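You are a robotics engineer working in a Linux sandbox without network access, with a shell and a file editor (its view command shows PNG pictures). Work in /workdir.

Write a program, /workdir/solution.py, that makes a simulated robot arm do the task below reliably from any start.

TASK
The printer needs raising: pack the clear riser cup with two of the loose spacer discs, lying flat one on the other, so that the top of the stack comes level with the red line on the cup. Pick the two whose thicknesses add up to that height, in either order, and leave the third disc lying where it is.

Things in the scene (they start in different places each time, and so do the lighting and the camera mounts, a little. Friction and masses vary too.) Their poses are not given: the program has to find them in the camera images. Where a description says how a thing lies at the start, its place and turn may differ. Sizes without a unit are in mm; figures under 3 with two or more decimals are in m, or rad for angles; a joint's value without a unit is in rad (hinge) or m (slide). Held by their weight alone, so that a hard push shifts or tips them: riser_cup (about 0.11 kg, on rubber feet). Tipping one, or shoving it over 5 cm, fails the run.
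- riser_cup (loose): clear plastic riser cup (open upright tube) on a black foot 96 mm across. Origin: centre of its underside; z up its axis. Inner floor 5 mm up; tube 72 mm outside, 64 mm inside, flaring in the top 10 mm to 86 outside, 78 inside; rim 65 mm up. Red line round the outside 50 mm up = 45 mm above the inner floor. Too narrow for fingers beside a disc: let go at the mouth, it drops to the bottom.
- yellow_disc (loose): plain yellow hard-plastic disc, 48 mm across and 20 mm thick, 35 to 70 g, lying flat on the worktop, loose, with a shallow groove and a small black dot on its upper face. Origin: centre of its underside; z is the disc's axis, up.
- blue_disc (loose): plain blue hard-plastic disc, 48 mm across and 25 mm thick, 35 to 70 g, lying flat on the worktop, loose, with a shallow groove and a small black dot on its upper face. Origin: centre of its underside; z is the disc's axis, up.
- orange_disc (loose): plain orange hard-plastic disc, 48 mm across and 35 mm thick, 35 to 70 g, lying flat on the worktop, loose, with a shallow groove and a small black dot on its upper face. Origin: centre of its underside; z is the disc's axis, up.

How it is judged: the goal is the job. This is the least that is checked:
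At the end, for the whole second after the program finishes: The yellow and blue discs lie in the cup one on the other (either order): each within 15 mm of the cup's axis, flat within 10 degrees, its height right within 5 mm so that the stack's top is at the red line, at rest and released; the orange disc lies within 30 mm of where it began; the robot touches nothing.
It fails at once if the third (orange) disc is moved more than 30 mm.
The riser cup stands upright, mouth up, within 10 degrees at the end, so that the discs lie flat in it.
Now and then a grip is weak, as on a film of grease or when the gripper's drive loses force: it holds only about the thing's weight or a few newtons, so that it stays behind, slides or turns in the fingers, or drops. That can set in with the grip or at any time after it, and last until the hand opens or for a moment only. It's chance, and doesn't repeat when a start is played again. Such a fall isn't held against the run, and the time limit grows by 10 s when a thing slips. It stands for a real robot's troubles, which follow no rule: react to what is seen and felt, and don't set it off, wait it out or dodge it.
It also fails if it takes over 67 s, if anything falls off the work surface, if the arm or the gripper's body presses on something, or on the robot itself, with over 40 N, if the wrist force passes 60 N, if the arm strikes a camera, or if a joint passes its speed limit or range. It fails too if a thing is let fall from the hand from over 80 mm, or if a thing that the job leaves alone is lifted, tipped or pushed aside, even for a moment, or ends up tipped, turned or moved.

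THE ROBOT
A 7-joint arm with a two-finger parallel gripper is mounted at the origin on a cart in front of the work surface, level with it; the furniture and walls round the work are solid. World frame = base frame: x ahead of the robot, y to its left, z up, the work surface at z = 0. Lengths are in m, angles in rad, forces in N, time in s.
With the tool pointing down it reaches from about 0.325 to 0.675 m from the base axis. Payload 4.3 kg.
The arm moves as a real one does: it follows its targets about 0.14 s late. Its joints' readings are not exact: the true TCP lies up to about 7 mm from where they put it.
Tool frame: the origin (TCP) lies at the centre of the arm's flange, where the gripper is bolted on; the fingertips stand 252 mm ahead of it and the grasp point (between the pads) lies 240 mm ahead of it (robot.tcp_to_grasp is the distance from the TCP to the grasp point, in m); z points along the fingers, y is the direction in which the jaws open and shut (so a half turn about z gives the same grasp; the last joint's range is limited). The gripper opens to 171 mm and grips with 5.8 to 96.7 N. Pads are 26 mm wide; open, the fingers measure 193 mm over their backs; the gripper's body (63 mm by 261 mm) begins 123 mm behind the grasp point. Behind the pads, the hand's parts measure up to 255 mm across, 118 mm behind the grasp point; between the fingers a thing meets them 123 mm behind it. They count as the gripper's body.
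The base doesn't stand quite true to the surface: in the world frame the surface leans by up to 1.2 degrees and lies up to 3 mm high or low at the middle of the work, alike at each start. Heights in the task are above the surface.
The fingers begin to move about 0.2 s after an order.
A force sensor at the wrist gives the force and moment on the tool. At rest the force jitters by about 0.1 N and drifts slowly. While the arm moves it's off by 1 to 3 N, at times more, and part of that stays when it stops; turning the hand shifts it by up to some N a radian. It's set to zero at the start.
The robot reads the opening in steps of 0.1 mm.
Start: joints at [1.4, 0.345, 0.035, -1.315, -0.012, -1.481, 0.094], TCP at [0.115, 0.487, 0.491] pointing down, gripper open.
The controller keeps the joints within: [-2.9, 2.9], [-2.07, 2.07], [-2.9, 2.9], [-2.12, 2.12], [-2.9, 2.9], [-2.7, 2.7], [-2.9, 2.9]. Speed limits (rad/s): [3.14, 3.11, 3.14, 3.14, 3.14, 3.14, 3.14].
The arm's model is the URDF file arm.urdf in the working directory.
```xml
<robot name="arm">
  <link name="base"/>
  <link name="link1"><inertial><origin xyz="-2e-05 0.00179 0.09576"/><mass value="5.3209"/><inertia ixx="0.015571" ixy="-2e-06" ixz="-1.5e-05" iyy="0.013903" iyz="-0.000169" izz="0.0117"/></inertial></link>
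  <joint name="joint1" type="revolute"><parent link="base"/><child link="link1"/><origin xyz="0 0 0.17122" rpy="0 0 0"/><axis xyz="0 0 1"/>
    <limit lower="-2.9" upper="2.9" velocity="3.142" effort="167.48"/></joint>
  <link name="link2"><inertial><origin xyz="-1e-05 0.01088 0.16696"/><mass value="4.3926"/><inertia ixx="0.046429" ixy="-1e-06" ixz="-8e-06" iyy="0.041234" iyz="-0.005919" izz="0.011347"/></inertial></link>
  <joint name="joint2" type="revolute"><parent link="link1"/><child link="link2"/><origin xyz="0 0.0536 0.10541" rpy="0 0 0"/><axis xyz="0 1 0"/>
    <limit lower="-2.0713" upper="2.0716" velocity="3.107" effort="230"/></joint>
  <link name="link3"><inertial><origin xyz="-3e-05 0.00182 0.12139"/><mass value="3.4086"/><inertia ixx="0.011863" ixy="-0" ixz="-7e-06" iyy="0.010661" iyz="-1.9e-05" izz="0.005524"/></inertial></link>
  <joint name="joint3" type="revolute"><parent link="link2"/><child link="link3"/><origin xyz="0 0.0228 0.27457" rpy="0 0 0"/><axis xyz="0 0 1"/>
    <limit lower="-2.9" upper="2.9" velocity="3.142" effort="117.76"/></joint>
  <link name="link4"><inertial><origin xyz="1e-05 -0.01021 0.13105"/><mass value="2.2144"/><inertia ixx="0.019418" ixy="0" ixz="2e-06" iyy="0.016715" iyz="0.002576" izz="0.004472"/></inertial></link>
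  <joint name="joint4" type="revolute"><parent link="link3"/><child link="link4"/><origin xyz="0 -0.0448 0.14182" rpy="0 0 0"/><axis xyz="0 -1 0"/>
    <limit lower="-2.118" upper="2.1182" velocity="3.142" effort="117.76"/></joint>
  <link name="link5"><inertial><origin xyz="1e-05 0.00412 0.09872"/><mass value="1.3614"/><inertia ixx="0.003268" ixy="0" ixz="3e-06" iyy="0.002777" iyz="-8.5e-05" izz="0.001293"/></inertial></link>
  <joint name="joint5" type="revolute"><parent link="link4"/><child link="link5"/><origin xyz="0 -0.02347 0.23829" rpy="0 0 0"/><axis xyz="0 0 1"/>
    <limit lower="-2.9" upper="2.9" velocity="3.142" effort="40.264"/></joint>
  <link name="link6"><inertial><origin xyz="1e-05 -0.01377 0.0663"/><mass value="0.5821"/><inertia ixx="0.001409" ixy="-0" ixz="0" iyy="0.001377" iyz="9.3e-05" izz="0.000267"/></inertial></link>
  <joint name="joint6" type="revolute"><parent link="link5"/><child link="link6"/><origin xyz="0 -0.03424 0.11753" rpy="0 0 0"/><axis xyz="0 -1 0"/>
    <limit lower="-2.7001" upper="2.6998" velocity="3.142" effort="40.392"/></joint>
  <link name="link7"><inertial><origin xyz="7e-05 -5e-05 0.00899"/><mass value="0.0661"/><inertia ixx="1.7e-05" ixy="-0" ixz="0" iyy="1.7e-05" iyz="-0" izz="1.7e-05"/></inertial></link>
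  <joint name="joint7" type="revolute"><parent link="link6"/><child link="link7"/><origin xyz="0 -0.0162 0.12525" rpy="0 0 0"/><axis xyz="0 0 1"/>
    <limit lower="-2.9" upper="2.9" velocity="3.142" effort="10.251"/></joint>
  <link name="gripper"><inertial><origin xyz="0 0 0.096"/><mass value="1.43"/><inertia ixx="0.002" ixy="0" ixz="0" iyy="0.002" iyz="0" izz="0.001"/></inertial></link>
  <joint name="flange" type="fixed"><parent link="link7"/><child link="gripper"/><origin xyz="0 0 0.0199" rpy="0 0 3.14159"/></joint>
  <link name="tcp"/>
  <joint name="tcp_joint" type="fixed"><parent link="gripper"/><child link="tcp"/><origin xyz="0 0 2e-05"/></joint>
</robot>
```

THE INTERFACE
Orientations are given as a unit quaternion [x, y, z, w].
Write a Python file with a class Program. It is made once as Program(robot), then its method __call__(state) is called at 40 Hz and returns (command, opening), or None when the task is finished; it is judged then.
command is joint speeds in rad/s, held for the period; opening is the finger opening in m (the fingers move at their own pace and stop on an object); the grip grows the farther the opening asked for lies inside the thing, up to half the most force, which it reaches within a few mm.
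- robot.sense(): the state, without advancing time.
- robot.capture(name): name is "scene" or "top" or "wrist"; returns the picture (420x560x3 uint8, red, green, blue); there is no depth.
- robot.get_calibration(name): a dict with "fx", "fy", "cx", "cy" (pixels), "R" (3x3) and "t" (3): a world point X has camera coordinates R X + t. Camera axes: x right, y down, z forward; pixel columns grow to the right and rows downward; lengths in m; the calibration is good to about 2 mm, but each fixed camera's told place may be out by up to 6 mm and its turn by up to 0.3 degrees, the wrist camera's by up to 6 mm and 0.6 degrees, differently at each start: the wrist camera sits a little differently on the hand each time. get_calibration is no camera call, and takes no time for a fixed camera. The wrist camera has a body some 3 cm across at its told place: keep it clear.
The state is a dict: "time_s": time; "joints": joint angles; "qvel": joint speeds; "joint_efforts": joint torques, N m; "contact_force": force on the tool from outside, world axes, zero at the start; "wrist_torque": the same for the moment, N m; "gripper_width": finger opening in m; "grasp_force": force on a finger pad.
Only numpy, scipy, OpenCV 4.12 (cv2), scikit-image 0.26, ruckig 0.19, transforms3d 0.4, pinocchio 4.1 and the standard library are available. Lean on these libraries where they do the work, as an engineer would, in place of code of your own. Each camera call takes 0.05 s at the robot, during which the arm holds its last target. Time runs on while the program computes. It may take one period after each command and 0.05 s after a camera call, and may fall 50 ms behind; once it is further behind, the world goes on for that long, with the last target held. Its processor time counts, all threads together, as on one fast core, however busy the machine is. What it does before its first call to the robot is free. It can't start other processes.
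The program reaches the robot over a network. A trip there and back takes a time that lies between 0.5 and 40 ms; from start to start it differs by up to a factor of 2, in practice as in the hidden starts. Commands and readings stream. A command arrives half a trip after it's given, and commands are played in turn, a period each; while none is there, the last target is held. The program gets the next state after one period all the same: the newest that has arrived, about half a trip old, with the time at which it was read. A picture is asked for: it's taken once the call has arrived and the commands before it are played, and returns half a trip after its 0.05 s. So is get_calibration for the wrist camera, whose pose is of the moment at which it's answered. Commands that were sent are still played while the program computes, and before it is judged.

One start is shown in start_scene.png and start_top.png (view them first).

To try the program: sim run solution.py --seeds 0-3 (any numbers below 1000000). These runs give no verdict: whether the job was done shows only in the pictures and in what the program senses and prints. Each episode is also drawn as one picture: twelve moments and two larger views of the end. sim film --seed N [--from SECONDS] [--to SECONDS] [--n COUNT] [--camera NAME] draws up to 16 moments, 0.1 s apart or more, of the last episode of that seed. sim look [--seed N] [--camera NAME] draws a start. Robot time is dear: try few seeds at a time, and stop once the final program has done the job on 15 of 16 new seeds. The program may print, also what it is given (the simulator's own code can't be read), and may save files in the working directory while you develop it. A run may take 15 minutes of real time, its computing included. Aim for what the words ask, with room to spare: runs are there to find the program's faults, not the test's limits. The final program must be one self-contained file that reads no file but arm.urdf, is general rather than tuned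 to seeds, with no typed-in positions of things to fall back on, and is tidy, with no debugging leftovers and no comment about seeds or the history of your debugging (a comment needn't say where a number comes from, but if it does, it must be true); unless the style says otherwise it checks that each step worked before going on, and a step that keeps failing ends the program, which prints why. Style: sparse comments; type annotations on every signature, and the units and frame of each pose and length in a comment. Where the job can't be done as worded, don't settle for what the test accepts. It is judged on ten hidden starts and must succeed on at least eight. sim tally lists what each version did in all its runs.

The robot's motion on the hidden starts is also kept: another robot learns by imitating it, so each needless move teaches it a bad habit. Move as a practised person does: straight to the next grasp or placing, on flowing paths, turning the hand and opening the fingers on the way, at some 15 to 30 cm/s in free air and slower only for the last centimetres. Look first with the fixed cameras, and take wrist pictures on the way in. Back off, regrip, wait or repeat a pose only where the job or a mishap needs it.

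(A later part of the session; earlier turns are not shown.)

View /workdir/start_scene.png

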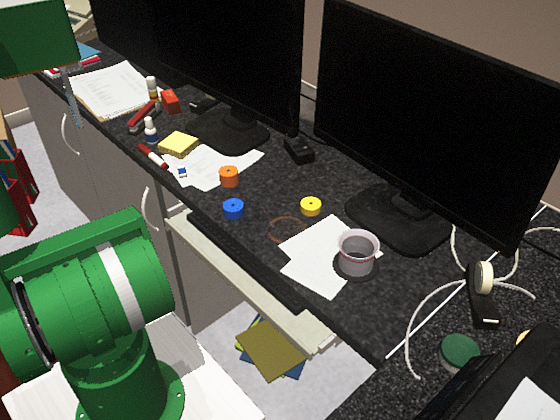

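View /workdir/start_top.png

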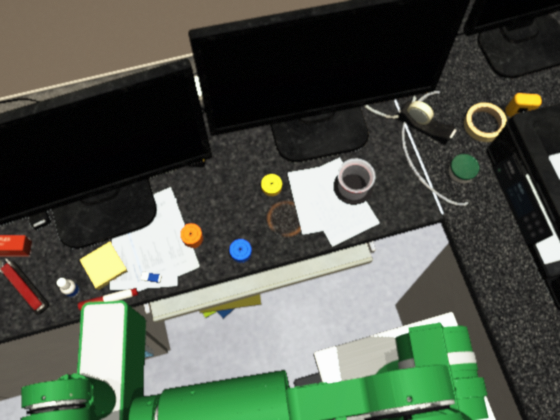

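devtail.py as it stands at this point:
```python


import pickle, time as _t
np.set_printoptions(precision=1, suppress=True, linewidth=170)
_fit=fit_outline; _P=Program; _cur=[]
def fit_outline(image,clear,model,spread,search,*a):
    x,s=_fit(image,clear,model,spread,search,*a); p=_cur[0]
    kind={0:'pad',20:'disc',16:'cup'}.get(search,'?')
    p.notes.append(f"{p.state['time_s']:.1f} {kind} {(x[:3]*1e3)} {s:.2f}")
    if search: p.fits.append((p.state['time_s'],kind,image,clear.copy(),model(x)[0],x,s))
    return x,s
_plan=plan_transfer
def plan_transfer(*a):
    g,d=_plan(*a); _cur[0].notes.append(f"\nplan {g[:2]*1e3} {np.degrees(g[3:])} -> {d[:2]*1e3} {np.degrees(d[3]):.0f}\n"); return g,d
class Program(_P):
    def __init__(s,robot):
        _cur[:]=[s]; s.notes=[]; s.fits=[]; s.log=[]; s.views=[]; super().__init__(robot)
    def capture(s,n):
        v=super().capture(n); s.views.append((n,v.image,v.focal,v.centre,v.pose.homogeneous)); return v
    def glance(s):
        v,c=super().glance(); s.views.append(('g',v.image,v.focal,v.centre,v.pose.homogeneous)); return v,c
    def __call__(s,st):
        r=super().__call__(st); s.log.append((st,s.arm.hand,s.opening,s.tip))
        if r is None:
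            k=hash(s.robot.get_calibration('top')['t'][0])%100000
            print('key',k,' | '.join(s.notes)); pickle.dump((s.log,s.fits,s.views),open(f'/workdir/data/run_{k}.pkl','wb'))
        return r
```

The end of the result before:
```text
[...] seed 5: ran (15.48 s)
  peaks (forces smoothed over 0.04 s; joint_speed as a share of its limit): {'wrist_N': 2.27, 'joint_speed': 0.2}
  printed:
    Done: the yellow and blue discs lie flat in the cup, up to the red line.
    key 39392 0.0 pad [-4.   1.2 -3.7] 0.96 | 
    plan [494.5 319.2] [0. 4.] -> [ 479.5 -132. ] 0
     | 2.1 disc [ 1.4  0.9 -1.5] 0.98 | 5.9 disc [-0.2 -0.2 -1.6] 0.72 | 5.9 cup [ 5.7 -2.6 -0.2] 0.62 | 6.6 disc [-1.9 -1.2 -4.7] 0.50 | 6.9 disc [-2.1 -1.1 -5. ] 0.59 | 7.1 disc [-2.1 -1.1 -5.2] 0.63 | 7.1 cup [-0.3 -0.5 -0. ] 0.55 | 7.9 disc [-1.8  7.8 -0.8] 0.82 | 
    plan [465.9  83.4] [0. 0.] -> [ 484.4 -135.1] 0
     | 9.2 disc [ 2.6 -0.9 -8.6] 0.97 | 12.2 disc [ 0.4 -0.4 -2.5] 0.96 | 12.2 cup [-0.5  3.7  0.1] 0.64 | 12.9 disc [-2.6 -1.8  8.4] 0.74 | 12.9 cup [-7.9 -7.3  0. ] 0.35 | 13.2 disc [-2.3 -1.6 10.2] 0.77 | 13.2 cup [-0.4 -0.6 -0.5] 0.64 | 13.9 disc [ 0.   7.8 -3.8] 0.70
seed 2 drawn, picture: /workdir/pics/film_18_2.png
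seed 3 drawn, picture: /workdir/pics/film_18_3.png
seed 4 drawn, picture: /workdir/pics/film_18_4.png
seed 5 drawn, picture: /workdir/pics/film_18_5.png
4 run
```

```bash
cd /workdir; cat > fits.py <<'E'
import numpy as np,pickle,cv2,sys
T=[]
for k in sys.argv[1:]:
    log,fits,views=pickle.load(open(f'data/run_{k}.pkl','rb'));last=None
    for t,kind,im,clear,o,x,s in fits:
        if last is None or not np.array_equal(im,last):
            T.append(cv2.resize(im[160:310,225:385],None,fx=2,fy=2,interpolation=cv2.INTER_CUBIC));row=0
        last=im;row+=14
        for p in o:
            if 0<=p[1]<419 and 0<=p[0]<559 and clear[int(p[1]+.5),int(p[0]+.5)]: cv2.circle(T[-1],tuple(((p-(225,160)+.5)*2-.5).round().astype(int).tolist()),1,(255,0,255) if kind=='disc' else (0,255,0),-1)
        cv2.putText(T[-1],f'{k} {t:.1f} {kind} {s:.2f} z{x[2]*1e3:.0f}',(3,row),0,.45,(255,60,60),1)
while len(T)%6:T.append(T[0]*0)
cv2.imwrite('o.png',np.vstack([np.hstack(T[i:i+6]) for i in range(0,len(T),6)])[...,::-1])
E
python fits.py 45696 5472 29408 39392
```

View /workdir/o.png

View /workdir/pics/film_18_2.png

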